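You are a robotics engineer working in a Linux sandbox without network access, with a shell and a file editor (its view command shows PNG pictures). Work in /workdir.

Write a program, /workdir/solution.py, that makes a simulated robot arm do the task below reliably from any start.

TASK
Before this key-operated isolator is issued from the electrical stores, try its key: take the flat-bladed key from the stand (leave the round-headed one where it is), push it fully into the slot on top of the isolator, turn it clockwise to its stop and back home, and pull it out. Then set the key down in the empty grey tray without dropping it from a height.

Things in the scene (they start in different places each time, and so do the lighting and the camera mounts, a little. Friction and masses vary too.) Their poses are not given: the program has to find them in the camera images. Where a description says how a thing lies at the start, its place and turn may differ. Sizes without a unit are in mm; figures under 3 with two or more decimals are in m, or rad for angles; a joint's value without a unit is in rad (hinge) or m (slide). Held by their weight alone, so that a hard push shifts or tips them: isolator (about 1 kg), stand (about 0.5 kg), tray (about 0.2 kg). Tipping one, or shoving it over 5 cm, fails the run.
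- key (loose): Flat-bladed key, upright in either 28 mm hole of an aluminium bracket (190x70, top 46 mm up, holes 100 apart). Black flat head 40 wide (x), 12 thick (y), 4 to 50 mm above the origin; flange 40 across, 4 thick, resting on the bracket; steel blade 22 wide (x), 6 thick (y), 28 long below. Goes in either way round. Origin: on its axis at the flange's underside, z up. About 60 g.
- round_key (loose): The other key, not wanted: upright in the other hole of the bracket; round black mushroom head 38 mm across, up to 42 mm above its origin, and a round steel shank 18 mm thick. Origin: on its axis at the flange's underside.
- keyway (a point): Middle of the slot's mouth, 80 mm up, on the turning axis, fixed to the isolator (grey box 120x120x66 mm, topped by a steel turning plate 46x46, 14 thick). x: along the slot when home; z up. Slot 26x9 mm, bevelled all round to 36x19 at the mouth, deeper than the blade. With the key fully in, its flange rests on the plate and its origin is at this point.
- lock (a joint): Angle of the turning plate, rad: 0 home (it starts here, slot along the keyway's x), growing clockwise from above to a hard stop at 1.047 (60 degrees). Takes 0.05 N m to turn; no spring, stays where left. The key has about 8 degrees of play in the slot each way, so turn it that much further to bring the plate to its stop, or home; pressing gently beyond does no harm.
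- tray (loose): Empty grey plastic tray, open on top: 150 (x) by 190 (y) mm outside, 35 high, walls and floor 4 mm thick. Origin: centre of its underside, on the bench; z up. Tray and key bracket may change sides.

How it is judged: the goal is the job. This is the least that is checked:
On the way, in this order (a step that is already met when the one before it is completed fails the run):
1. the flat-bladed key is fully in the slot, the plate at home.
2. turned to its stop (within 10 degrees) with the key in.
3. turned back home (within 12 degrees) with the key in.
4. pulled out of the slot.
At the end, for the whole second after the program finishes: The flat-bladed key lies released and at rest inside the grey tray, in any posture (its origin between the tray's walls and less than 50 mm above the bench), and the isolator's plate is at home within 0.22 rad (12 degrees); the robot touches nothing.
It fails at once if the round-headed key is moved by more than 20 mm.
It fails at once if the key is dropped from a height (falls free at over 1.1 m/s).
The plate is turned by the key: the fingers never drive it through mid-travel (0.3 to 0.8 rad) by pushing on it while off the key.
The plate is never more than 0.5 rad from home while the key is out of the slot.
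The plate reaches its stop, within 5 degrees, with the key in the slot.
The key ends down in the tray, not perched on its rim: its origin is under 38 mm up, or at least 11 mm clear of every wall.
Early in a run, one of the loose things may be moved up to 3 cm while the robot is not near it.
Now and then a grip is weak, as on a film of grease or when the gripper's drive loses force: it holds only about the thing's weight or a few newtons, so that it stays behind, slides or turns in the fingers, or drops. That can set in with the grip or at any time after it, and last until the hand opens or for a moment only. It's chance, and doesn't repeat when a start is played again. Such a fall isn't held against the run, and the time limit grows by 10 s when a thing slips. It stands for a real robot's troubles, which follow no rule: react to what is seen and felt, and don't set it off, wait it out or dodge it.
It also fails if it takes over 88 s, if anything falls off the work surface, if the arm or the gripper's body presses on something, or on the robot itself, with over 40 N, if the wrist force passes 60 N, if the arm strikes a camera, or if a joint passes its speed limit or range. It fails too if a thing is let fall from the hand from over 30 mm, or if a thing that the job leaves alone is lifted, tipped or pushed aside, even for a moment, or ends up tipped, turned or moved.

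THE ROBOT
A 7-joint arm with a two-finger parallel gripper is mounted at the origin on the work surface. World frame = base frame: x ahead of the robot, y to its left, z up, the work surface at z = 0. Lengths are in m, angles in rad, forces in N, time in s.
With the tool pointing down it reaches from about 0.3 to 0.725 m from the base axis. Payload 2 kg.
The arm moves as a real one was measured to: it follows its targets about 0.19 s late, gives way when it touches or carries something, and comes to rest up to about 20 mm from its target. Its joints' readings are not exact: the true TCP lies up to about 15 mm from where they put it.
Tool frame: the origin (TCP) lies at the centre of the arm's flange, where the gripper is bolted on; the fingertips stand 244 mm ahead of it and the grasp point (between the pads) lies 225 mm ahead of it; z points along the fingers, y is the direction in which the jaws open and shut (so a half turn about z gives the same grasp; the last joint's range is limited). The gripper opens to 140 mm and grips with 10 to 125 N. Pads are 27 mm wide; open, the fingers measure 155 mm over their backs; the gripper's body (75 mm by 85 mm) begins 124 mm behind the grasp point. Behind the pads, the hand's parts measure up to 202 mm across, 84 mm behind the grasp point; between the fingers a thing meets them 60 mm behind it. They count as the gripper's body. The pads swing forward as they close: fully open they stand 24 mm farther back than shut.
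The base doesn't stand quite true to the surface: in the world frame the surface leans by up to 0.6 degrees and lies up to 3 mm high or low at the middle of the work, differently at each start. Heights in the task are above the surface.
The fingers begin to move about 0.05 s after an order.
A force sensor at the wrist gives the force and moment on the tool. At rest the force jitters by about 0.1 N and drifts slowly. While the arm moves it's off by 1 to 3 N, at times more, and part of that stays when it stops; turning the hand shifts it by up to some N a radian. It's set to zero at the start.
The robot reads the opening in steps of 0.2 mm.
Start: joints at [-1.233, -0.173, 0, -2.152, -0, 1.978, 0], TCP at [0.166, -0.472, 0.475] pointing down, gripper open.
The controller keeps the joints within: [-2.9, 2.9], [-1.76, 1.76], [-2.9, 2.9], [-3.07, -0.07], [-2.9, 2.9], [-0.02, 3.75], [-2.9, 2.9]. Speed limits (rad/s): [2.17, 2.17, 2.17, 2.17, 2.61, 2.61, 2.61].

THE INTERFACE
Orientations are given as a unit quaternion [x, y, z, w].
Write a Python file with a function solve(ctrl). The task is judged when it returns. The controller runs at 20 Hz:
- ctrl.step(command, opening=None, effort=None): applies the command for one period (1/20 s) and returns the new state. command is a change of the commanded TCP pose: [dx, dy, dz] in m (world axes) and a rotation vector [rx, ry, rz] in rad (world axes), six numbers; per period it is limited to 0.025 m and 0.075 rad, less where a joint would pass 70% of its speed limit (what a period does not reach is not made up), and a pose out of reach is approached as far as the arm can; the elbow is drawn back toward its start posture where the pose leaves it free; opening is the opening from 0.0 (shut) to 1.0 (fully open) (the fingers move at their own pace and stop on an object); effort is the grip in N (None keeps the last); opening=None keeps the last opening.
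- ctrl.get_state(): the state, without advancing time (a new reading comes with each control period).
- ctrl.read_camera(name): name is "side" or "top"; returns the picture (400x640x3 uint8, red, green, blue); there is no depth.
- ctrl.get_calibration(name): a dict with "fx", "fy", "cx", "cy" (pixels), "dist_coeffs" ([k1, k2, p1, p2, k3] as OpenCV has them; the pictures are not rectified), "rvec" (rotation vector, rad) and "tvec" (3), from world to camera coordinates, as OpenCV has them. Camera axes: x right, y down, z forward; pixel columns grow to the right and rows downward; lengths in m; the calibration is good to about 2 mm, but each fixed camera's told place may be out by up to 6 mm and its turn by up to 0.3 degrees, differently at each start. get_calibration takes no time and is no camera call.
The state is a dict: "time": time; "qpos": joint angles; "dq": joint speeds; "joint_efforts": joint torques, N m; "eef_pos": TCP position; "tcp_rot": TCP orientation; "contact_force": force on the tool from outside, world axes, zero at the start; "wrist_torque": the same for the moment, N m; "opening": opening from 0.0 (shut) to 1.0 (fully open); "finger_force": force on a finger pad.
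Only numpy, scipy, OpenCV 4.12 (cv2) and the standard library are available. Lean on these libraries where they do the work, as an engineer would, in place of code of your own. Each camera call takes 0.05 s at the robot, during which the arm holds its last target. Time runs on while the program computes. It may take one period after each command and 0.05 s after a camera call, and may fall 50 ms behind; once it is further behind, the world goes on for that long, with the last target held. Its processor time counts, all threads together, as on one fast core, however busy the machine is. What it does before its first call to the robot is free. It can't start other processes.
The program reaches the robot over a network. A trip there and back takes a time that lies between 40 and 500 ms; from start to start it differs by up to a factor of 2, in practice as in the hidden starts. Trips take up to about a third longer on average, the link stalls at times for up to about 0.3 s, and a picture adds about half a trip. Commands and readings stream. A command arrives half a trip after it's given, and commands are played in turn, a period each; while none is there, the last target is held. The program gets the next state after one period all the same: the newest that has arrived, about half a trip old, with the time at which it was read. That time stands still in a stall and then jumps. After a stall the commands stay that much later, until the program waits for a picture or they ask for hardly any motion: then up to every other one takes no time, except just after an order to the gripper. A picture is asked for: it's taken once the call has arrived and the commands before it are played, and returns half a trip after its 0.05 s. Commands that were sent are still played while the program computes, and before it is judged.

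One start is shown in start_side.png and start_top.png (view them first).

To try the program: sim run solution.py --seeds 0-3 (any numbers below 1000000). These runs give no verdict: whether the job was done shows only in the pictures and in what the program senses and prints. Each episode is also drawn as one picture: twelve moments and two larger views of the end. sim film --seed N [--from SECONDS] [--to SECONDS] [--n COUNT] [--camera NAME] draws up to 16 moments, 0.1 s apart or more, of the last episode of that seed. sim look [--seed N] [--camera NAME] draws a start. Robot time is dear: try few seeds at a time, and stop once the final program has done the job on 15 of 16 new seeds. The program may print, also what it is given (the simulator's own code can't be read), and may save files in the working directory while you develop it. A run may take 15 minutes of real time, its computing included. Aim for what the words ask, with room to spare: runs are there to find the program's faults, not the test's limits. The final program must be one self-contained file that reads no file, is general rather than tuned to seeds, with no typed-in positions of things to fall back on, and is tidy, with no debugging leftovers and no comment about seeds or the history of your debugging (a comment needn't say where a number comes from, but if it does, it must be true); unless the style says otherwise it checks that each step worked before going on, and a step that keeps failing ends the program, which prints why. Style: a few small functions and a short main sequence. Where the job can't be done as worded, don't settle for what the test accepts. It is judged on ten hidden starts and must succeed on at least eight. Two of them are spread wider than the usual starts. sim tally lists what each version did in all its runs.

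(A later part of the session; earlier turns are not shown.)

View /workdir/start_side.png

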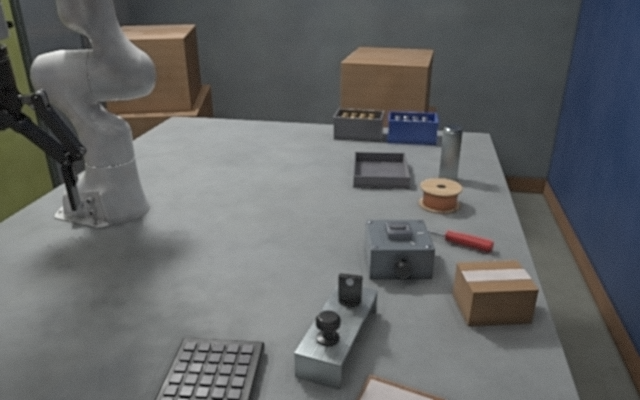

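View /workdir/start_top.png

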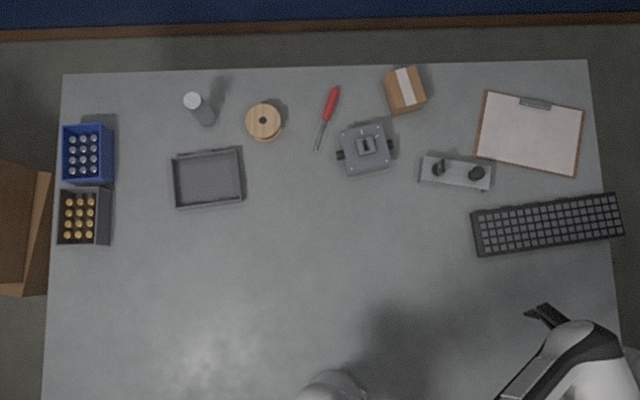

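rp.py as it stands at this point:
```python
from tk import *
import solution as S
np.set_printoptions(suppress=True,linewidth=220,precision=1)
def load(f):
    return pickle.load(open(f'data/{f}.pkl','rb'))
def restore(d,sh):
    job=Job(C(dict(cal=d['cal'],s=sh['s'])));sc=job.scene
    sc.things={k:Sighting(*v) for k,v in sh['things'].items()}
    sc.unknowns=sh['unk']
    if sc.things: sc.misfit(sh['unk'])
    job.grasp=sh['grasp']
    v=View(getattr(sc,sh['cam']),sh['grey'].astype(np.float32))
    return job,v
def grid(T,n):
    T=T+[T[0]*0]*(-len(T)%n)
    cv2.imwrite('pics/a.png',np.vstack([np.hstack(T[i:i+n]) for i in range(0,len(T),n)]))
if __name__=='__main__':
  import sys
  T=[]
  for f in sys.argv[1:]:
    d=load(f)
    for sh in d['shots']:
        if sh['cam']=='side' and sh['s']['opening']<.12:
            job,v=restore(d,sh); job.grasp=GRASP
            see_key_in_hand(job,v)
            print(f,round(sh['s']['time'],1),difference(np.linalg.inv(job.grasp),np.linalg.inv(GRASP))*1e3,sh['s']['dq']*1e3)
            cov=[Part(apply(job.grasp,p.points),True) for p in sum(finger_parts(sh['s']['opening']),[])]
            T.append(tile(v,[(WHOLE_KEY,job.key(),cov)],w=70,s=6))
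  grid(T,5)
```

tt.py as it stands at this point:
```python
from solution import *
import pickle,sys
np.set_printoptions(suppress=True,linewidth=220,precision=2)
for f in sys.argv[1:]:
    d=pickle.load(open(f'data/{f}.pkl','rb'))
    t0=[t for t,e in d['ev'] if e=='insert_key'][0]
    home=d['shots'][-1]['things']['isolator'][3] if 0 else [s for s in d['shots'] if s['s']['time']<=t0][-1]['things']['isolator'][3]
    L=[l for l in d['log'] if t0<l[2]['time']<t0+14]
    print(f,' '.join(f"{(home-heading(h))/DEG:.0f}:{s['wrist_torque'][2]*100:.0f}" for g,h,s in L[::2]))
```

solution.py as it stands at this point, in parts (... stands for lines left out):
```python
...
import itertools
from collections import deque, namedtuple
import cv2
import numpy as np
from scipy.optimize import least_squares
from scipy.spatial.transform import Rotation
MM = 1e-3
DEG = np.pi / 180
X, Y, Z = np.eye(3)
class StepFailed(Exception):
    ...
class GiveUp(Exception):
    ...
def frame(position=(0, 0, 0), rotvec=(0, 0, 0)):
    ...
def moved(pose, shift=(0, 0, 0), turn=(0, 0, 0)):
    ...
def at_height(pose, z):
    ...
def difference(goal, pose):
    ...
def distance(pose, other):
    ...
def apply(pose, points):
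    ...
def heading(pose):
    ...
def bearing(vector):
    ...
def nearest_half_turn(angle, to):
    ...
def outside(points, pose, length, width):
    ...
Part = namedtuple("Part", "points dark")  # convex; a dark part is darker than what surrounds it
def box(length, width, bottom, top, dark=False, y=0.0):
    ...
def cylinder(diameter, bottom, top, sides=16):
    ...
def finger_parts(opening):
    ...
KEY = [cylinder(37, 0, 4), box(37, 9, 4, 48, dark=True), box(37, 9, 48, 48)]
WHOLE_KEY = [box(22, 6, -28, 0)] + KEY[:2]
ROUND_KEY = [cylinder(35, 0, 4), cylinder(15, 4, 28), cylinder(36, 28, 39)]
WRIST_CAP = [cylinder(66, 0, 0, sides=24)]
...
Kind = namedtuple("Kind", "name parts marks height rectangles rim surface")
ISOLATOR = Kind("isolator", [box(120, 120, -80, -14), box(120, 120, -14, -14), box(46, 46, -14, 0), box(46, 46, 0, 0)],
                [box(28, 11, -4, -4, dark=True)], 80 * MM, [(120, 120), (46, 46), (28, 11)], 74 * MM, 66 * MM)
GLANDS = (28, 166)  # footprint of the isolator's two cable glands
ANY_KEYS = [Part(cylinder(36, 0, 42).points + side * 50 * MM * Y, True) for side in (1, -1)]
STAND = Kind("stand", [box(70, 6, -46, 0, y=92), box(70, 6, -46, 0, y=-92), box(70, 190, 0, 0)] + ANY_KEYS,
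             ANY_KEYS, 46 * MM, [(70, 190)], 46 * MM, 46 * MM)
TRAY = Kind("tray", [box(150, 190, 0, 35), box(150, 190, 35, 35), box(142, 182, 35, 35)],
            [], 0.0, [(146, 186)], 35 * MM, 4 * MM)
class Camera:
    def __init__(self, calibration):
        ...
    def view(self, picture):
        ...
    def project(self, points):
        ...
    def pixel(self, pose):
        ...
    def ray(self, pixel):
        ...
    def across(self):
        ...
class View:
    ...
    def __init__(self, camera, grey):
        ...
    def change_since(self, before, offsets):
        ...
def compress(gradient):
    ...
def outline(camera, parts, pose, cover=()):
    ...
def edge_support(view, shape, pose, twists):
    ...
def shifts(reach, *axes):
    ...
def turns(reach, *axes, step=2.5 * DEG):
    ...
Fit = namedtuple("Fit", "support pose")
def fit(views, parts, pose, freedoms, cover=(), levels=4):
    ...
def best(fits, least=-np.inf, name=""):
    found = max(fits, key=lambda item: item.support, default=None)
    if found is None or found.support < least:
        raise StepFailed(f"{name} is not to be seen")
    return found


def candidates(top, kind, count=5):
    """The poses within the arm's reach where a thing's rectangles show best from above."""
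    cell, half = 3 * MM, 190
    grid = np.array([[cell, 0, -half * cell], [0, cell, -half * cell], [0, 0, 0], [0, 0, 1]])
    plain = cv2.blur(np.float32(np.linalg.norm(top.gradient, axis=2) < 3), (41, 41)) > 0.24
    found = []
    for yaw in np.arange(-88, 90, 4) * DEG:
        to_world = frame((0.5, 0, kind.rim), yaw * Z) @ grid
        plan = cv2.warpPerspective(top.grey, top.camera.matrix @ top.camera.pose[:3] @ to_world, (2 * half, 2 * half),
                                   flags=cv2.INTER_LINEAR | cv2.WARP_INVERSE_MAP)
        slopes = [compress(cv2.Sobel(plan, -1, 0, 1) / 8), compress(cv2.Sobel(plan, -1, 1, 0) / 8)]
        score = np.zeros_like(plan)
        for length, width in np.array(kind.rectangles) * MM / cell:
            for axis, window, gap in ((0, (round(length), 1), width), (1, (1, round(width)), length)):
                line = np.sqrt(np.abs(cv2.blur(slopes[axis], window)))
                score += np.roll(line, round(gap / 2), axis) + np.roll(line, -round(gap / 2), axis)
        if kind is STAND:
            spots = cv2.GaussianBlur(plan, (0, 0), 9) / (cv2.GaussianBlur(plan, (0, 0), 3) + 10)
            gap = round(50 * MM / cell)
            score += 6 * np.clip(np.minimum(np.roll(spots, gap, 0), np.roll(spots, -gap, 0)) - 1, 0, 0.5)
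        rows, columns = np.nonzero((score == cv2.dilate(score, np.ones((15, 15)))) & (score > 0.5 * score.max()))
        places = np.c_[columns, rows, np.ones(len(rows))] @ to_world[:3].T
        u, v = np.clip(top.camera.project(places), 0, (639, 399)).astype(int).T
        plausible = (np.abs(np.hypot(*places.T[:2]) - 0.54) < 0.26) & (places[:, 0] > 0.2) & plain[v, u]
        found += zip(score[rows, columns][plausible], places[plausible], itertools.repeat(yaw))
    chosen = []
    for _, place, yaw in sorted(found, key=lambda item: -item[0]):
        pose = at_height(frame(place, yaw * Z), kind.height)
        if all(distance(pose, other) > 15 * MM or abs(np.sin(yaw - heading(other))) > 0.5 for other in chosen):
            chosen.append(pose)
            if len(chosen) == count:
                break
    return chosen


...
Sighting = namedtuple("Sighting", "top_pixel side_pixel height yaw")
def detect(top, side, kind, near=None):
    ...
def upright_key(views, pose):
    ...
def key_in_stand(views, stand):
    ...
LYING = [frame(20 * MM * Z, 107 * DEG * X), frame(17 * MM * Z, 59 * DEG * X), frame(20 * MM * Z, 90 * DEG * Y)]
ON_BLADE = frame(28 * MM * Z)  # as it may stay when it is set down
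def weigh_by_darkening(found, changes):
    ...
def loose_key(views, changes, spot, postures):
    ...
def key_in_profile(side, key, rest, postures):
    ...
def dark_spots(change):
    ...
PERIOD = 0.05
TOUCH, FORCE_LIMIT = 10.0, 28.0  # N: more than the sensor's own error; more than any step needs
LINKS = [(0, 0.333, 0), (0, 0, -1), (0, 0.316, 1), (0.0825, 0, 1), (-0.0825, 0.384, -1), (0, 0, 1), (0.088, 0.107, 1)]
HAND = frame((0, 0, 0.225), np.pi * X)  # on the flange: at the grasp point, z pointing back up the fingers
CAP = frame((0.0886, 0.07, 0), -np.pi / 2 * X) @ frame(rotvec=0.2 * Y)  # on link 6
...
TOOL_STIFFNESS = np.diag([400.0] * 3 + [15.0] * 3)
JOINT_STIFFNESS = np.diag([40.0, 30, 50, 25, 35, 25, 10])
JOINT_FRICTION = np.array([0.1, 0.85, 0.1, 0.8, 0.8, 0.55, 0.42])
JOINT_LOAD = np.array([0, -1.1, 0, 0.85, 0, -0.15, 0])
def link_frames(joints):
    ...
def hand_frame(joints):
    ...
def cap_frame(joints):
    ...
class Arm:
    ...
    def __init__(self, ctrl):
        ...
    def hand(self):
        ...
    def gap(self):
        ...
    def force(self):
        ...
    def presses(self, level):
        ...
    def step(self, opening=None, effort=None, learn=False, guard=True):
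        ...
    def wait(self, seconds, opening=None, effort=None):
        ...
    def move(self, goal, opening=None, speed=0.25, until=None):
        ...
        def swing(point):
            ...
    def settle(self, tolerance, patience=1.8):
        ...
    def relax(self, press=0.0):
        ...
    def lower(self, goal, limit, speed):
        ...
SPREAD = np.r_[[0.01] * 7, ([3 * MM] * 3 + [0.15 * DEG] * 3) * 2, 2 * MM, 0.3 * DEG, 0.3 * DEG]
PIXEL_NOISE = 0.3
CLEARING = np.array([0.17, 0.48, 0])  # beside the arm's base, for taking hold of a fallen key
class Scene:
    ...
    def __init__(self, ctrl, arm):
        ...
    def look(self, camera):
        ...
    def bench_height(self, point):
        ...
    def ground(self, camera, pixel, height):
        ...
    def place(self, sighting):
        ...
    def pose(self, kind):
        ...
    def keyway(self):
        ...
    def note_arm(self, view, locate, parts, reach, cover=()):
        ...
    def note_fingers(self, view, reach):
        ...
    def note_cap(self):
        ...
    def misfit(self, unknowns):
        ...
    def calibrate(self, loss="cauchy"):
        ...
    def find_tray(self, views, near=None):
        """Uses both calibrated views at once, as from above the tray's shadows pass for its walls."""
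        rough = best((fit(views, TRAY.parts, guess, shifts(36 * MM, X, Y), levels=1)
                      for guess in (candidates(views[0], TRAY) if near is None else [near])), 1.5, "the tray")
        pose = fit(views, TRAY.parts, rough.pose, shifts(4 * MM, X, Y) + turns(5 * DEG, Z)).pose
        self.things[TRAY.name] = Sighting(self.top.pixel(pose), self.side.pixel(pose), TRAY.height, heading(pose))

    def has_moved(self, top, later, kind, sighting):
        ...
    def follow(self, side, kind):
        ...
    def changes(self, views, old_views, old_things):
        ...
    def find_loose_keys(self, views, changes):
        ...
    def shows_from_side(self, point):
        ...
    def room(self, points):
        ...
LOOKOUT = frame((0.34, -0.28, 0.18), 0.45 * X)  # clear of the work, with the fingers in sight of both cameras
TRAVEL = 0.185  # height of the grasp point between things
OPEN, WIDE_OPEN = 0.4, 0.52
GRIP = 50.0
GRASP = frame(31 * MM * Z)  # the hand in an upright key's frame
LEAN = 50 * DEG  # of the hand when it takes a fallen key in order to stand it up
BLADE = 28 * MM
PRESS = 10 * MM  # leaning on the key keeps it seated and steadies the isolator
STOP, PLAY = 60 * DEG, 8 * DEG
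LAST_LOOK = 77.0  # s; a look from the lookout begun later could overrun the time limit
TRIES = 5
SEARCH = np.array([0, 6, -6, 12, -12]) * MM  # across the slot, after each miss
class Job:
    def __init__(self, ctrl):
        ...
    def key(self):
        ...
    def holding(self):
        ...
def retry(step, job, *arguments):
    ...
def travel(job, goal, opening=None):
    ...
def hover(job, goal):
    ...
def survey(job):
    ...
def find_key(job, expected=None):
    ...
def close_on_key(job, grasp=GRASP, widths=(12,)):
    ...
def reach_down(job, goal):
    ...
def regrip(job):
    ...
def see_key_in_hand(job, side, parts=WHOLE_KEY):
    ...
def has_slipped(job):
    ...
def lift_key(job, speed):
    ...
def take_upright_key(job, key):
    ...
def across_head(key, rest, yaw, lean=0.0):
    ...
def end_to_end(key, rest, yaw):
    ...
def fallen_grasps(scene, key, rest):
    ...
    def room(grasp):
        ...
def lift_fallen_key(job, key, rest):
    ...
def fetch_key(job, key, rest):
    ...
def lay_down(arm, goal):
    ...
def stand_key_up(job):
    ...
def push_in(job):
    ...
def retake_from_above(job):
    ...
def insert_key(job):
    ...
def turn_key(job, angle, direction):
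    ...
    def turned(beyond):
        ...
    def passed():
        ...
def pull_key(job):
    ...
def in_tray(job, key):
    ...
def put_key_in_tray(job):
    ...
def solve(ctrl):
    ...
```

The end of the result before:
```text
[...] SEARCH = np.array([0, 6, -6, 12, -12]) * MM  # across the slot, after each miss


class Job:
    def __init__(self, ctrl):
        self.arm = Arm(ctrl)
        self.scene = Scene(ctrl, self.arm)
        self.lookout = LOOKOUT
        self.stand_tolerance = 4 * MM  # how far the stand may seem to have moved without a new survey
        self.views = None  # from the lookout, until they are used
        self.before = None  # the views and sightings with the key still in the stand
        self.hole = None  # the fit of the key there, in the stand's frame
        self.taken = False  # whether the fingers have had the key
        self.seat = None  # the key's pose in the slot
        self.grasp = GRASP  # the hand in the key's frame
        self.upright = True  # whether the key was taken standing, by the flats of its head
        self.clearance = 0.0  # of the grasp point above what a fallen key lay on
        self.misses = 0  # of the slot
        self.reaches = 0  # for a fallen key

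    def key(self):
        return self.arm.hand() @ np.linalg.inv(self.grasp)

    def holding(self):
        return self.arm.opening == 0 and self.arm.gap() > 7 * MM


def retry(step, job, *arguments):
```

```bash
cd /workdir && cp solution.py v18.py && sed -i 's/def candidates(top, kind, count=5)/def candidates(top, kind, count=7)/; s/else \[near\])), 1.5, "the tray")/else [near])), 1.2, "the tray")/' solution.py && diff v18.py solution.py; awk 'length>120' solution.py; python3 -m pyflakes solution.py 2>&1 | head; cat mg.py; ls data | wc -l; timeout 900 python3 mg.py 2>&1 | tail -30
```

```text
248c248
< def candidates(top, kind, count=5):
---
> def candidates(top, kind, count=7):
574c574
<                       for guess in (candidates(views[0], TRAY) if near is None else [near])), 1.5, "the tray")
---
>                       for guess in (candidates(views[0], TRAY) if near is None else [near])), 1.2, "the tray")
from rp import *
import glob
for f in sorted(glob.glob('data/r*.pkl')):
    d=pickle.load(open(f,'rb'));S_=d['shots']
    k=[i for i,s in enumerate(S_) if s['things']][0]; i=[j for j in range(k) if S_[j]['cam']=='side'][-1]
    out=[];V=[]
    for sh in (S_[i-1],S_[i]):
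        job,v=restore(d,sh);V.append(v);H=hand_frame(sh['s']['qpos']);pads,links=finger_parts(sh['s']['opening'])
        g=np.array(list(itertools.product(range(-26,27,1),repeat=2)));tw=np.c_[g@v.camera.across()*MM,np.zeros((len(g),3))]
        s=edge_support(v,outline(v.camera,pads,H,links),H,tw);b=s.argmax()
        out.append(f"{g[b]} {s[b]:.1f}/{s[np.abs(g-g[b]).max(1)>6].max():.1f}")
    top,side=V
    for kind in (ISOLATOR,STAND):
        r=[]
        for gs in candidates(top,kind):
            a=fit([top], kind.parts + kind.marks, gs, shifts(4 * MM, X, Y) + turns(2.5 * DEG, Z));b=fit([side], kind.parts, a.pose, shifts(20 * MM, *side.camera.across()))
            m=fit([top], kind.marks, a.pose, shifts(2 * MM, X, Y), levels=1).support
            r.append((a.support*b.support*np.clip(m/3,0,1),len(r)))
        r.sort(reverse=True);out.append(f"{kind.name} #{r[0][1]} {r[0][0]:.1f}/{r[1][0]:.1f}")
    job,v=restore(d,S_[k]);sc=job.scene;V=[View(sc.top,top.grey),View(sc.side,side.grey)]
    r=[fit(V, TRAY.parts, g, shifts(36 * MM, X, Y), levels=1) for g in candidates(V[0],TRAY)];b=best(r)
    out.append(f"tray {b.support:.1f}/{max([x.support for x in r if distance(x.pose,b.pose)>.03],default=0):.1f} n{sum(distance(x.pose,b.pose)<.01 for x in r)}")
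    holes = [sc.pose(STAND) @ frame(side * 50 * MM * Y) for side in (-1, 1)]
    fl=[upright_key(V,h).support for h in holes]; ro=[fit(V, ROUND_KEY, h, shifts(6 * MM, X, Y)).support for h in holes]
    print(f[5:],*out,f'key {max(fl):.1f} margin {abs(fl[0]-fl[1]-ro[0]+ro[1]):.1f}',sep=' | ')
48
r10431.pkl | [-8 -2] 4.5/3.0 | [4 1] 6.0/4.4 | isolator #0 12.3/2.2 | stand #0 20.5/0.8 | tray 3.3/1.1 n2 | key 5.6 margin 3.7
r14664.pkl | [-15   1] 4.2/3.4 | [2 4] 4.7/3.3 | isolator #0 10.6/2.0 | stand #0 14.6/0.0 | tray 3.6/1.3 n3 | key 4.8 margin 3.4
r1553.pkl | [-16   0] 4.0/3.3 | [5 1] 6.1/4.5 | isolator #0 7.2/1.5 | stand #0 16.6/0.5 | tray 3.7/1.4 n2 | key 4.5 margin 2.4
r17261.pkl | [-5 -7] 4.8/3.3 | [3 0] 4.4/3.0 | isolator #0 9.5/2.5 | stand #0 10.2/1.2 | tray 2.8/1.4 n2 | key 3.6 margin 2.2
r1861.pkl | [-4 -2] 5.0/3.3 | [5 4] 4.9/3.4 | isolator #0 7.4/3.0 | stand #0 10.1/0.3 | tray 2.6/1.3 n2 | key 3.2 margin 1.5
r19173.pkl | [-6 -1] 4.6/3.3 | [ 2 -2] 4.6/3.1 | isolator #0 7.2/3.8 | stand #0 7.7/0.8 | tray 3.2/1.1 n2 | key 3.5 margin 1.4
r20919.pkl | [-11   2] 5.3/3.8 | [3 1] 4.3/3.2 | isolator #2 5.9/3.1 | stand #0 11.2/0.4 | tray 2.5/1.4 n2 | key 3.9 margin 2.1
r21573.pkl | [-13  -6] 4.5/3.2 | [3 0] 5.6/4.0 | isolator #0 9.9/4.2 | stand #0 13.2/0.7 | tray 3.2/1.4 n1 | key 4.1 margin 2.7
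r21769.pkl | [-8  3] 4.3/2.9 | [ 3 -5] 4.5/3.2 | isolator #0 9.6/2.9 | stand #0 13.4/0.0 | tray 2.8/1.3 n3 | key 3.9 margin 2.0
r24585.pkl | [-14  -1] 5.4/3.7 | [ 2 -2] 3.4/2.5 | isolator #0 7.3/3.8 | stand #0 11.5/0.7 | tray 2.0/1.3 n3 | key 3.6 margin 1.5
r28312.pkl | [-9  2] 4.8/3.4 | [ 8 -6] 4.2/3.0 | isolator #0 6.3/2.6 | stand #0 9.7/0.7 | tray 2.5/1.2 n2 | key 3.2 margin 1.0
r2990.pkl | [-4 -2] 4.6/2.8 | [10  1] 4.8/3.6 | isolator #0 6.5/2.5 | stand #0 12.8/0.5 | tray 3.4/0.8 n4 | key 3.5 margin 2.3
r30715.pkl | [-12   4] 5.1/4.4 | [3 1] 3.9/3.3 | isolator #0 7.8/1.7 | stand #0 9.3/0.4 | tray 2.0/1.2 n1 | key 3.5 margin 2.3
r32427.pkl | [-7 -2] 5.0/3.7 | [1 0] 4.5/3.1 | isolator #0 8.4/3.4 | stand #0 17.6/1.1 | tray 2.7/1.7 n2 | key 4.5 margin 2.0
r34817.pkl | [-13  -3] 4.5/3.5 | [2 3] 4.5/3.2 | isolator #0 7.1/5.3 | stand #0 14.5/0.4 | tray 2.8/1.2 n2 | key 3.5 margin 1.7
r36462.pkl | [-9  5] 5.6/3.7 | [ 4 -3] 4.3/3.5 | isolator #0 6.2/4.5 | stand #0 7.6/0.6 | tray 2.9/1.6 n2 | key 3.7 margin 2.7
r39308.pkl | [-13  -5] 4.4/2.8 | [ 4 -4] 5.4/4.0 | isolator #0 11.4/2.3 | stand #0 16.9/0.3 | tray 4.0/1.1 n3 | key 4.7 margin 3.0
r4002.pkl | [-7 -2] 4.0/3.2 | [ 7 -4] 4.9/4.0 | isolator #0 10.9/2.7 | stand #0 10.2/0.6 | tray 2.2/1.4 n1 | key 3.5 margin 1.6
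r42548.pkl | [-9 -4] 4.6/3.1 | [11 -1] 4.8/3.6 | isolator #0 12.6/2.8 | stand #0 18.1/0.5 | tray 3.1/1.5 n2 | key 4.8 margin 3.0
r4533.pkl | [-13  -8] 4.7/3.8 | [3 1] 5.0/3.6 | isolator #0 7.9/2.6 | stand #0 11.9/0.9 | tray 2.8/1.8 n2 | key 3.0 margin 1.5
r60585.pkl | [-11   1] 4.4/3.1 | [ 7 -5] 5.5/4.0 | isolator #0 6.4/2.9 | stand #0 20.5/3.6 | tray 3.0/1.5 n2 | key 5.1 margin 2.5
r6487.pkl | [-4  0] 5.9/4.2 | [3 1] 4.8/3.1 | isolator #0 6.7/3.2 | stand #0 12.3/0.4 | tray 2.6/1.5 n2 | key 3.9 margin 2.0
r9566.pkl | [-9 -1] 4.6/3.6 | [ 2 -2] 5.7/4.3 | isolator #0 8.9/4.2 | stand #0 18.9/0.3 | tray 3.5/1.2 n1 | key 4.8 margin 3.1
```

```bash
cd /workdir && sed -i 's/else \[near\])), 1.2, "the tray")/else [near])), 1.5, "the tray")/' solution.py && cat > mg2.py <<'E'
from rp import *
for f in ['r34817','r36462','r21573','r9566']:
    d=pickle.load(open(f'data/{f}.pkl','rb'));S_=d['shots']
    k=[i for i,s in enumerate(S_) if s['things']][0]; i=[j for j in range(k) if S_[j]['cam']=='side'][-1]
    top,side=[restore(d,sh)[1] for sh in (S_[i-1],S_[i])]
    kind=ISOLATOR;print(f)
    for gs in candidates(top,kind):
        a=fit([top], kind.parts + kind.marks, gs, shifts(4 * MM, X, Y) + turns(2.5 * DEG, Z));b=fit([side], kind.parts, a.pose, shifts(20 * MM, *side.camera.across()))
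        m=fit([top], kind.marks, a.pose, shifts(2 * MM, X, Y), levels=1).support
        print('  ',a.pose[:2,3].round(3),round(heading(a.pose)/DEG),f'{a.support:.1f} {b.support:.1f} {m:.1f} -> {a.support*b.support*np.clip(m/3,0,1):.1f}')
E
python3 mg2.py
```

```text
r34817
   [0.6 0.1] 21 3.4 2.1 4.8 -> 7.1
   [0.6 0.1] -69 3.1 2.1 0.4 -> 0.9
   [ 0.5 -0.5] -81 1.8 1.4 -0.0 -> 0.0
   [ 0.5 -0.5] -83 1.6 2.2 1.4 -> 1.6
   [0.5 0.3] 26 1.8 1.3 3.0 -> 2.2
   [ 0.4 -0.5] 5 2.5 2.2 3.2 -> 5.3
   [ 0.5 -0.4] 93 1.4 1.1 1.5 -> 0.8
r36462
   [0.5 0. ] -28 2.6 2.4 4.5 -> 6.2
   [ 0.4 -0.4] 7 2.4 1.5 2.1 -> 2.5
   [ 0.4 -0.4] -83 2.4 1.5 2.0 -> 2.5
   [ 0.4 -0.4] 93 2.3 1.0 2.3 -> 1.8
   [ 0.4 -0.5] -84 2.1 2.6 1.5 -> 2.7
   [ 0.4 -0.5] 7 2.2 2.7 2.3 -> 4.5
   [ 0.3 -0.4] -93 1.3 0.3 -0.5 -> 0.0
r21573
   [ 0.7 -0. ] 15 2.7 3.6 4.7 -> 9.9
   [ 0.4 -0.5] -82 2.1 1.7 1.3 -> 1.6
   [ 0.4 -0.5] 6 2.2 1.5 2.3 -> 2.6
   [ 0.7 -0. ] -74 2.5 3.6 1.4 -> 4.2
   [ 0.5 -0.5] -82 1.4 1.6 1.3 -> 1.0
   [ 0.3 -0.4] -93 1.4 0.5 1.1 -> 0.3
   [ 0.4 -0.4] 10 1.4 1.1 0.5 -> 0.3
r9566
   [ 0.7 -0. ] -12 2.9 3.1 4.0 -> 8.9
   [ 0.4 -0.4] -85 1.9 1.1 2.5 -> 1.8
   [ 0.4 -0.5] 7 1.8 1.5 2.3 -> 2.1
   [0.5 0.3] 83 1.8 2.3 3.4 -> 4.2
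   [0.5 0.4] -8 1.5 2.0 3.1 -> 2.9
   [0.4 0.7] 41 1.4 1.7 3.3 -> 2.4
   [ 0.4 -0.4] -83 1.7 1.1 2.6 -> 1.7
```

```bash
cd /workdir && cat rp.py | head -50; cat > mg3.py <<'E'
from rp import *
import glob
np.set_printoptions(precision=3)
P={}
for f in sorted(glob.glob('data/r*.pkl')):
    d=pickle.load(open(f,'rb'));S_=d['shots']
    k=[i for i,s in enumerate(S_) if s['things']][0]
    job,v=restore(d,S_[k])
    for kind in (ISOLATOR,STAND,TRAY): P.setdefault(kind.name,[]).append(job.scene.pose(kind)[:2,3])
for n,p in P.items(): print(n,np.min(p,0),np.max(p,0))
T=[]
for f in ['r34817','r36462']:
    d=pickle.load(open(f'data/{f}.pkl','rb'));S_=d['shots']
    k=[i for i,s in enumerate(S_) if s['things']][0]; i=[j for j in range(k) if S_[j]['cam']=='side'][-1]
    job,top=restore(d,S_[i-1])
    im=cv2.cvtColor(np.uint8(np.clip(top.grey,0,255)),cv2.COLOR_GRAY2BGR)
    for g in candidates(top,ISOLATOR): cv2.circle(im,tuple(int(x) for x in top.camera.pixel(g)),4,(0,0,255),1);print(g[:2,3])
    L=link_frames(S_[i-1]['s']['qpos'])
    for l in list(L)+[L[-1]@HAND]: cv2.circle(im,tuple(int(x) for x in top.camera.pixel(l)),3,(0,255,0),-1)
    T.append(im)
cv2.imwrite('pics/a.png',np.hstack(T))
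E
python3 mg3.py
```

View /workdir/pics/a.png

```text
from tk import *
import solution as S
np.set_printoptions(suppress=True,linewidth=220,precision=1)
def load(f):
    return pickle.load(open(f'data/{f}.pkl','rb'))
def restore(d,sh):
    job=Job(C(dict(cal=d['cal'],s=sh['s'])));sc=job.scene
    sc.things={k:Sighting(*v) for k,v in sh['things'].items()}
    sc.unknowns=sh['unk']
    if sc.things: sc.misfit(sh['unk'])
    job.grasp=sh['grasp']
    v=View(getattr(sc,sh['cam']),sh['grey'].astype(np.float32))
    return job,v
def grid(T,n):
    T=T+[T[0]*0]*(-len(T)%n)
    cv2.imwrite('pics/a.png',np.vstack([np.hstack(T[i:i+n]) for i in range(0,len(T),n)]))
if __name__=='__main__':
  import sys
  T=[]
  for f in sys.argv[1:]:
    d=load(f)
    for sh in d['shots']:
        if sh['cam']=='side' and sh['s']['opening']<.12:
            job,v=restore(d,sh); job.grasp=GRASP
            see_key_in_hand(job,v)
            print(f,round(sh['s']['time'],1),difference(np.linalg.inv(job.grasp),np.linalg.inv(GRASP))*1e3,sh['s']['dq']*1e3)
            cov=[Part(apply(job.grasp,p.points),True) for p in sum(finger_parts(sh['s']['opening']),[])]
            T.append(tile(v,[(WHOLE_KEY,job.key(),cov)],w=70,s=6))
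  grid(T,5)
isolator [ 0.465 -0.114] [0.704 0.112]
stand [ 0.413 -0.345] [0.675 0.37 ]
tray [ 0.413 -0.368] [0.646 0.395]
[0.639 0.118]
[0.637 0.117]
[ 0.478 -0.482]
[ 0.482 -0.505]
[0.471 0.317]
[ 0.443 -0.507]
[ 0.473 -0.44 ]
[0.505 0.048]
[ 0.432 -0.446]
[ 0.432 -0.448]
[ 0.41  -0.432]
[ 0.452 -0.53 ]
[ 0.444 -0.53 ]
[ 0.325 -0.39 ]
```

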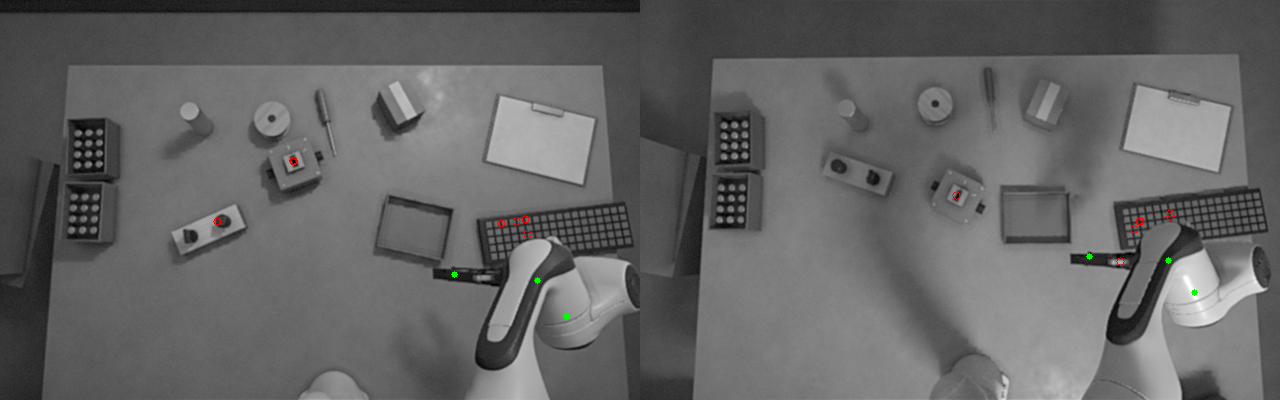

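```bash
cd /workdir && cat > mg4.py <<'E'
from rp import *
import glob
for f in sorted(glob.glob('data/r*.pkl')):
    d=pickle.load(open(f,'rb'));S_=d['shots']
    k=[i for i,s in enumerate(S_) if s['things']][0]; i=[j for j in range(k) if S_[j]['cam']=='side'][-1]
    top,side=[restore(d,sh)[1] for sh in (S_[i-1],S_[i])]
    job,v=restore(d,S_[k]);sc=job.scene
    g=np.linalg.norm(top.gradient,axis=2)
    maps=[cv2.blur(np.float32(g<t),(41,41)) for t in (3,6)]
    def val(p):
        u,v=np.clip(top.camera.pixel(p),0,(639,399)).astype(int);return '/'.join(f'{m[v,u]:.2f}' for m in maps)
    out=[val(sc.pose(kd)) for kd in (ISOLATOR,STAND,TRAY)]
    gh=[]
    for gs in candidates(top,ISOLATOR):
        if distance(gs,sc.pose(ISOLATOR))<.04: continue
        a=fit([top], ISOLATOR.parts + ISOLATOR.marks, gs, shifts(4 * MM, X, Y) + turns(2.5 * DEG, Z));b=fit([side], ISOLATOR.parts, a.pose, shifts(20 * MM, *side.camera.across()))
        m=fit([top], ISOLATOR.marks, a.pose, shifts(2 * MM, X, Y), levels=1).support
        s=a.support*b.support*np.clip(m/3,0,1)
        if s>2.5: gh.append(f'{s:.1f}@{gs[1,3]:.2f}:{val(gs)}')
    print(f[5:],*out,'|',*gh)
E
python3 mg4.py
```

```text
r10431.pkl 0.50/0.64 0.45/0.62 0.87/0.93 |
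r14664.pkl 0.51/0.66 0.50/0.64 0.94/1.00 |
r1553.pkl 0.49/0.63 0.43/0.64 0.91/0.95 |
r17261.pkl 0.45/0.59 0.50/0.66 0.86/0.91 | 2.5@-0.47:0.27/0.35
r1861.pkl 0.47/0.59 0.53/0.72 0.86/0.96 | 2.7@-0.48:0.31/0.40 3.0@-0.45:0.25/0.40
r19173.pkl 0.53/0.65 0.54/0.70 0.90/0.93 |
r20919.pkl 0.54/0.74 0.50/0.66 0.92/0.99 | 3.1@-0.51:0.25/0.37
r21573.pkl 0.53/0.68 0.48/0.67 0.89/0.94 | 2.6@-0.49:0.25/0.40
r21769.pkl 0.44/0.57 0.46/0.63 0.90/0.94 |
r24585.pkl 0.49/0.64 0.40/0.62 0.92/0.96 | 3.8@-0.50:0.27/0.44
r28312.pkl 0.56/0.72 0.51/0.68 0.89/0.93 | 2.6@-0.47:0.24/0.38
r2990.pkl 0.55/0.72 0.58/0.72 0.89/0.91 |
r30715.pkl 0.52/0.66 0.47/0.67 0.92/0.99 |
r32427.pkl 0.50/0.64 0.41/0.60 0.91/0.94 | 2.5@-0.49:0.30/0.42 3.4@-0.49:0.31/0.40
r34817.pkl 0.49/0.63 0.42/0.57 0.92/0.94 | 5.3@-0.51:0.25/0.36
r36462.pkl 0.51/0.67 0.55/0.75 0.90/0.95 | 2.5@-0.45:0.27/0.37 2.7@-0.53:0.26/0.40 4.5@-0.53:0.30/0.44
r39308.pkl 0.55/0.70 0.52/0.68 0.93/0.98 |
r4002.pkl 0.53/0.67 0.52/0.69 0.86/0.97 | 2.7@-0.47:0.27/0.37
r42548.pkl 0.47/0.64 0.47/0.65 0.94/0.99 |
r4533.pkl 0.55/0.68 0.45/0.63 0.92/0.95 | 2.6@-0.49:0.25/0.36
r60585.pkl 0.52/0.66 0.44/0.60 0.90/0.94 | 2.9@-0.30:0.51/0.66
r6487.pkl 0.49/0.62 0.39/0.62 0.86/0.96 | 3.2@-0.47:0.27/0.35 3.2@-0.54:0.27/0.36
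r9566.pkl 0.53/0.65 0.34/0.50 0.96/1.00 | 4.2@0.29:0.36/0.52 2.9@0.37:0.38/0.55
```

```bash
cd /workdir && python3 - <<'E'
s=open('solution.py').read()
old="    plain = cv2.blur(np.float32(np.linalg.norm(top.gradient, axis=2) < 3), (41, 41)) > 0.24\n"
new="""    smooth = cv2.blur(np.float32(np.linalg.norm(top.gradient, axis=2) < 3), (41, 41))
    plain = smooth > (0.24 if kind is STAND else 0.34)  # finely patterned clutter has edges to suit any outline
"""
assert old in s
open('solution.py','w').write(s.replace(old,new))
E
python3 mg.py | cut -d'|' -f1,4-6; awk 'length>120' solution.py
```

```text
r10431.pkl | isolator #0 12.3/2.3 | stand #0 20.5/0.8 | tray 3.3/1.1 n2 
r14664.pkl | isolator #0 10.6/2.4 | stand #0 14.6/0.0 | tray 3.6/1.3 n3 
r1553.pkl | isolator #0 7.2/3.9 | stand #0 16.6/0.5 | tray 3.7/1.4 n2 
r17261.pkl | isolator #0 9.5/2.9 | stand #0 10.2/1.2 | tray 2.8/1.4 n2 
r1861.pkl | isolator #0 7.4/1.5 | stand #0 10.1/0.3 | tray 2.6/1.3 n2 
r19173.pkl | isolator #0 7.2/3.8 | stand #0 7.7/0.8 | tray 3.2/1.1 n2 
r20919.pkl | isolator #0 5.9/1.6 | stand #0 11.2/0.4 | tray 2.5/1.4 n2 
r21573.pkl | isolator #0 9.9/4.2 | stand #0 13.2/0.7 | tray 3.2/1.4 n1 
r21769.pkl | isolator #0 9.6/2.9 | stand #0 13.4/0.0 | tray 2.8/1.3 n3 
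r24585.pkl | isolator #0 7.3/1.4 | stand #0 11.5/0.7 | tray 2.0/1.0 n3 
r28312.pkl | isolator #0 6.3/1.6 | stand #0 9.7/0.7 | tray 2.5/1.2 n2 
r2990.pkl | isolator #0 6.5/3.8 | stand #0 12.8/0.5 | tray 3.4/0.8 n4 
r30715.pkl | isolator #0 7.8/1.7 | stand #0 9.3/0.4 | tray 2.0/1.2 n1 
r32427.pkl | isolator #0 8.4/2.1 | stand #0 17.6/1.1 | tray 2.7/1.7 n2 
r34817.pkl | isolator #0 7.1/2.2 | stand #0 14.5/0.4 | tray 2.8/1.2 n2 
r36462.pkl | isolator #0 6.2/1.5 | stand #0 7.6/0.6 | tray 2.9/1.6 n2 
r39308.pkl | isolator #0 11.4/2.7 | stand #0 16.9/0.3 | tray 4.0/1.1 n3 
r4002.pkl | isolator #0 10.9/2.0 | stand #0 10.2/0.6 | tray 2.2/1.4 n1 
r42548.pkl | isolator #0 12.6/2.8 | stand #0 18.1/0.5 | tray 3.1/1.5 n2 
r4533.pkl | isolator #0 7.9/1.7 | stand #0 11.9/0.9 | tray 2.8/1.8 n2 
r60585.pkl | isolator #0 6.4/2.9 | stand #0 20.5/3.6 | tray 3.0/1.5 n2 
r6487.pkl | isolator #0 6.7/2.6 | stand #0 12.3/0.4 | tray 2.6/1.5 n2 
r9566.pkl | isolator #0 8.9/4.2 | stand #0 18.9/0.3 | tray 3.5/1.2 n1
```

```bash
cd /workdir && sim run solution.py --seeds 100-103
```

```text
seed 100: ran (44.43 s, 2.12 s of it while the program computed)
  peaks (forces smoothed over 0.04 s; joint_speed as a share of its limit): {'wrist_N': 12.27, 'joint_speed': 0.42}
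  printed:
    Done: the key turned the plate to its stop and back, and is in the tray.
seed 101: ran (16.86 s, 7.27 s of it while the program computed)
  peaks (forces smoothed over 0.04 s; joint_speed as a share of its limit): {'wrist_N': 0.87, 'joint_speed': 0.33}
  printed:
    survey: the tray is not to be seen
    survey: the tray is not to be seen
    survey: the tray is not to be seen
    survey: the tray is not to be seen
    survey: the tray is not to be seen
    Stopped: survey failed 5 times
seed 102: ran (41.34 s, 1.92 s of it while the program computed)
  peaks (forces smoothed over 0.04 s; joint_speed as a share of its limit): {'wrist_N': 11.77, 'joint_speed': 0.43}
  printed:
    Done: the key turned the plate to its stop and back, and is in the tray.
seed 103: ran (44.2 s, 2.21 s of it while the program computed)
  peaks (forces smoothed over 0.04 s; joint_speed as a share of its limit): {'wrist_N': 8.83, 'joint_speed': 0.42}
  printed:
    Done: the key turned the plate to its stop and back, and is in the tray.
seed 100 drawn, picture: /workdir/pics/film_64_100.png
seed 101 drawn, picture: /workdir/pics/film_64_101.png
seed 102 drawn, picture: /workdir/pics/film_64_102.png
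seed 103 drawn, picture: /workdir/pics/film_64_103.png
4 run
```

View /workdir/pics/film_64_101.png

View /workdir/pics/film_64_100.png

```bash
cd /workdir && cat harness.py; sim look --help | head -20; ls; ls data | head -60
```

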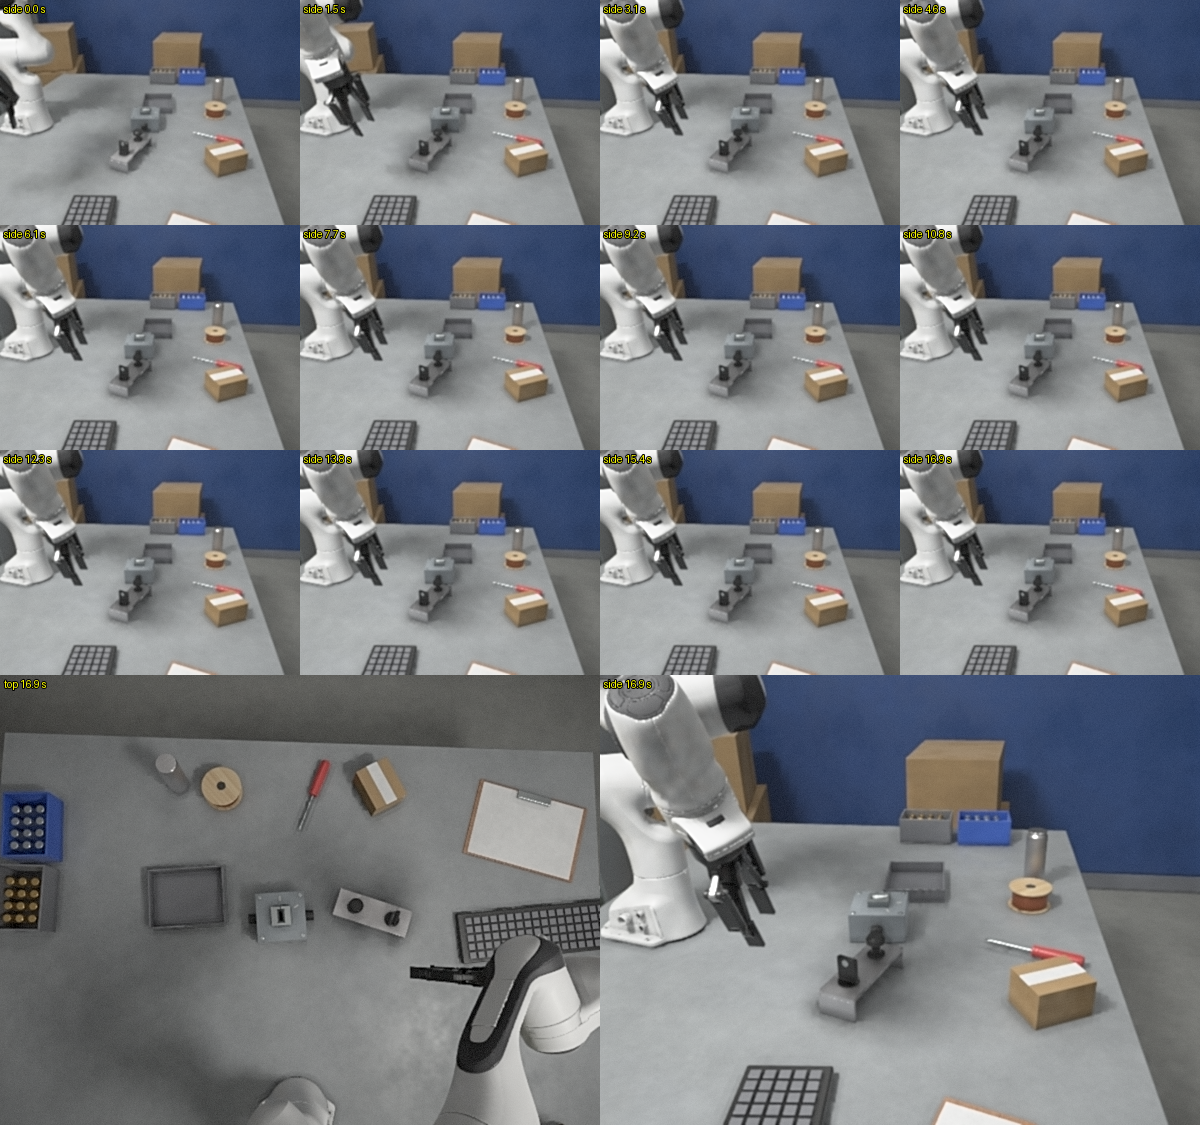

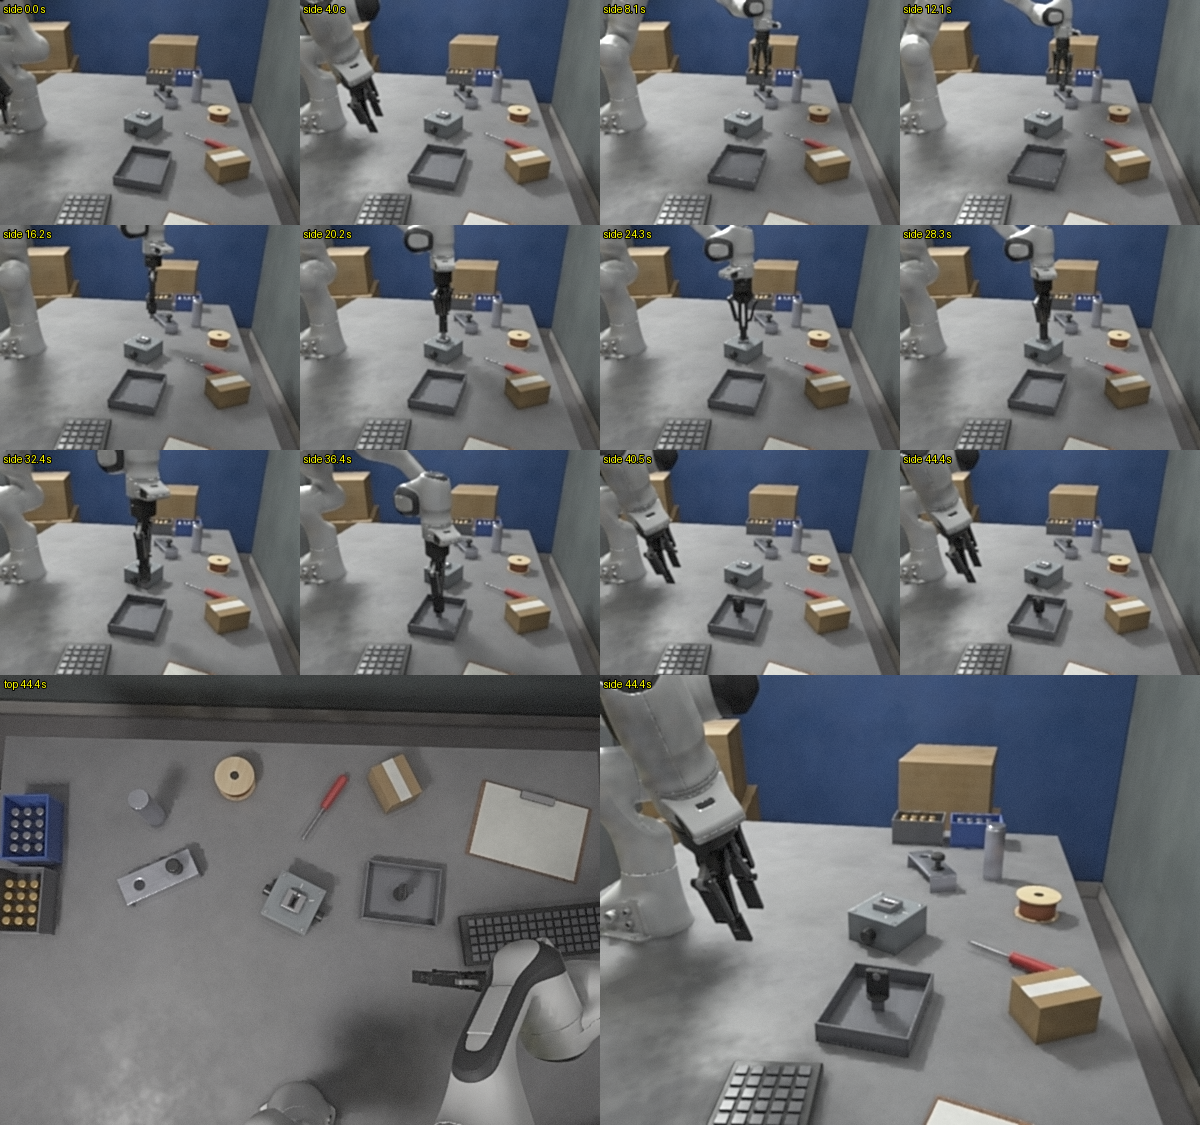

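```text

# ---- development harness
import pickle as _pk, time as _tm, traceback as _tb
np.set_printoptions(suppress=True, linewidth=200, precision=1)
_D = dict(log=[], shots=[], ev=[]); _J = []
_step = Arm.step
def _s(self, *a, **k):
    _step(self, *a, **k); _D['log'].append((self.goal, self.hand(), self.state))
Arm.step = _s
_init = Job.__init__
def _i(self, ctrl):
    _init(self, ctrl); _J.append(self)
Job.__init__ = _i
_look = Scene.look
def _l(self, cam):
    v = _look(self, cam)
    _D['shots'].append(dict(cam='top' if cam is self.top else 'side', grey=v.grey.astype(np.float16), s=self.arm.state, unk=self.unknowns.copy(), things={k: tuple(x) for k, x in self.things.items()}, grasp=_J[0].grasp))
    return v
Scene.look = _l
def _say(*a): print(f"{_J[0].arm.state['time']:5.1f}", *a); _D['ev'].append((_J[0].arm.state['time'], a[0]))
def _wrap(name, info=lambda j, r: ''):
    if name not in globals(): return
    f = globals()[name]
    def g(*a, **k):
        r = f(*a, **k); _say(name, info(_J[0], r)); return r
    g.__name__ = name; globals()[name] = g
_err = lambda j: f"gap {j.arm.gap()*1e3:.1f} ff {j.arm.state[chr(102)+'inger_force']:.0f}"
_wrap('survey', lambda j, r: [j.scene.pose(k)[:2, 3].round(2).tolist() for k in (ISOLATOR, STAND, TRAY)])
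_wrap('close_on_key', lambda j, r: _err(j))
_wrap('see_key_in_hand', lambda j, r: difference(np.linalg.inv(j.grasp), np.linalg.inv(GRASP))[[0,2,4]] * 1e3 if j.upright else '')
_wrap('insert_key', lambda j, r: f"key-keyway {difference(j.key(), j.scene.pose(ISOLATOR))*1e3} F {j.arm.state['contact_force']} dq {j.arm.offsets*1e3} res {np.abs(j.scene.misfit(j.scene.unknowns)[:-22]).max()*.3:.1f} n {len(j.scene.arm_sightings)}")
_wrap('turn_key', lambda j, r: f"{(heading(j.scene.pose(ISOLATOR))-heading(j.key()))/DEG:.1f} {r}")
for _n in ('take_key', 'pull_key', 'put_key_in_tray', 'stand_key_up', 'lift_fallen_key', 'regrip'): _wrap(_n)
_wrap('find_key', lambda j, r: (_pk.dump(_D, open('data/r%d.pkl' % int(abs(_D['cal']['top']['tvec'][0])*1e6), 'wb')) if j.taken and j.seat is None else 0) and 0 or f'{r[0][:3, 3] * 1e3} axis {r[0][:3, 2] * 10} x {r[0][:3, 0] * 10} rest {r[1]}')
_fo = Scene.follow
def _f(self, side, kind):
    old = self.things[kind.name]; r = _fo(self, side, kind)
    if r: _say('  moved', kind.name, round(r*1e3, 1), self.things[kind.name].side_pixel - old.side_pixel, round((self.things[kind.name].yaw - old.yaw)/DEG, 1))
    return r
Scene.follow = _f
_lower = Arm.lower
def _lo(self, *a, **k):
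    r = _lower(self, *a, **k); _say('  lower', np.round(r, 1), (self.hand() - a[0])[:3, 3] * 1e3, self.state['qpos'] if abs(self.state['qpos'][4]) > .4 else ''); return r
Arm.lower = _lo
_solve = solve
def solve(ctrl):
    _D['cal'] = {c: ctrl.get_calibration(c) for c in ('top', 'side')}
    try: _solve(ctrl)
    except Exception: print(_tb.format_exc())
    name = f"data/r{int(abs(_D['cal']['top']['tvec'][0])*1e6)}.pkl"
    _say('end', name); _pk.dump(_D, open(name, 'wb'))

_fin = Arm.step
def _s2(self, *a, **k):
    _fin(self, *a, **k)
    if self.state['time'] > 85 and not _D.get('saved'):
        _D['saved'] = 1; _pk.dump(_D, open(f"data/r{int(abs(_D['cal']['top']['tvec'][0])*1e6)}.pkl", 'wb'))
Arm.step = _s2
_kp = key_in_profile
def key_in_profile(side, key, rest, p):
    r = _kp(side, key, rest, p); _say('profile', (r - key)[:3, 3] * 1e3, key[2, 2].round(1), r[2, 2].round(1))
    _D['prof'] = (len(_D['shots']) - 1, r); return r
usage: sim look [-h] [--seed SEED] [--camera CAMERA]

options:
  -h, --help       show this help message and exit
  --seed SEED
  --camera CAMERA
arm.py
ba.py
ba2.py
ba3.py
data
dev.py
drop.py
drop1.py
drop2.py
end.py
exp1.py
exp2.py
exp2_main.py
fk.py
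go.sh
grab.py
harness.py
ih.py
ik.py
kin.py
looks
mg.py
mg2.py
mg3.py
mg4.py
pics
rp.py
sh.py
solution.py
st.py
start_side.png
start_top.png
stay.py
t10.py
th.py
tk.py
tk2.py
tk3.py
tt.py
tv.py
v18.py
vis.py
zoom.py
e1.pkl
e2_-0.00155.pkl
e2_0.00299.pkl
e2_0.04255.pkl
g0.pkl
g1.pkl
g10.pkl
g11.pkl
g12.pkl
g13.pkl
g14.pkl
g15.pkl
g16.pkl
g17.pkl
g18.pkl
g19.pkl
g2.pkl
g3.pkl
g4.pkl
g5.pkl
g6.pkl
g7.pkl
g8.pkl
g9.pkl
obs.pkl
r10431.pkl
r14664.pkl
r1553.pkl
r17261.pkl
r1861.pkl
r19173.pkl
r20919.pkl
r21573.pkl
r21769.pkl
r24585.pkl
r28312.pkl
r2990.pkl
r30715.pkl
r32427.pkl
r34817.pkl
r36462.pkl
r39308.pkl
r4002.pkl
r42548.pkl
r4533.pkl
r60585.pkl
r6487.pkl
r9566.pkl
```

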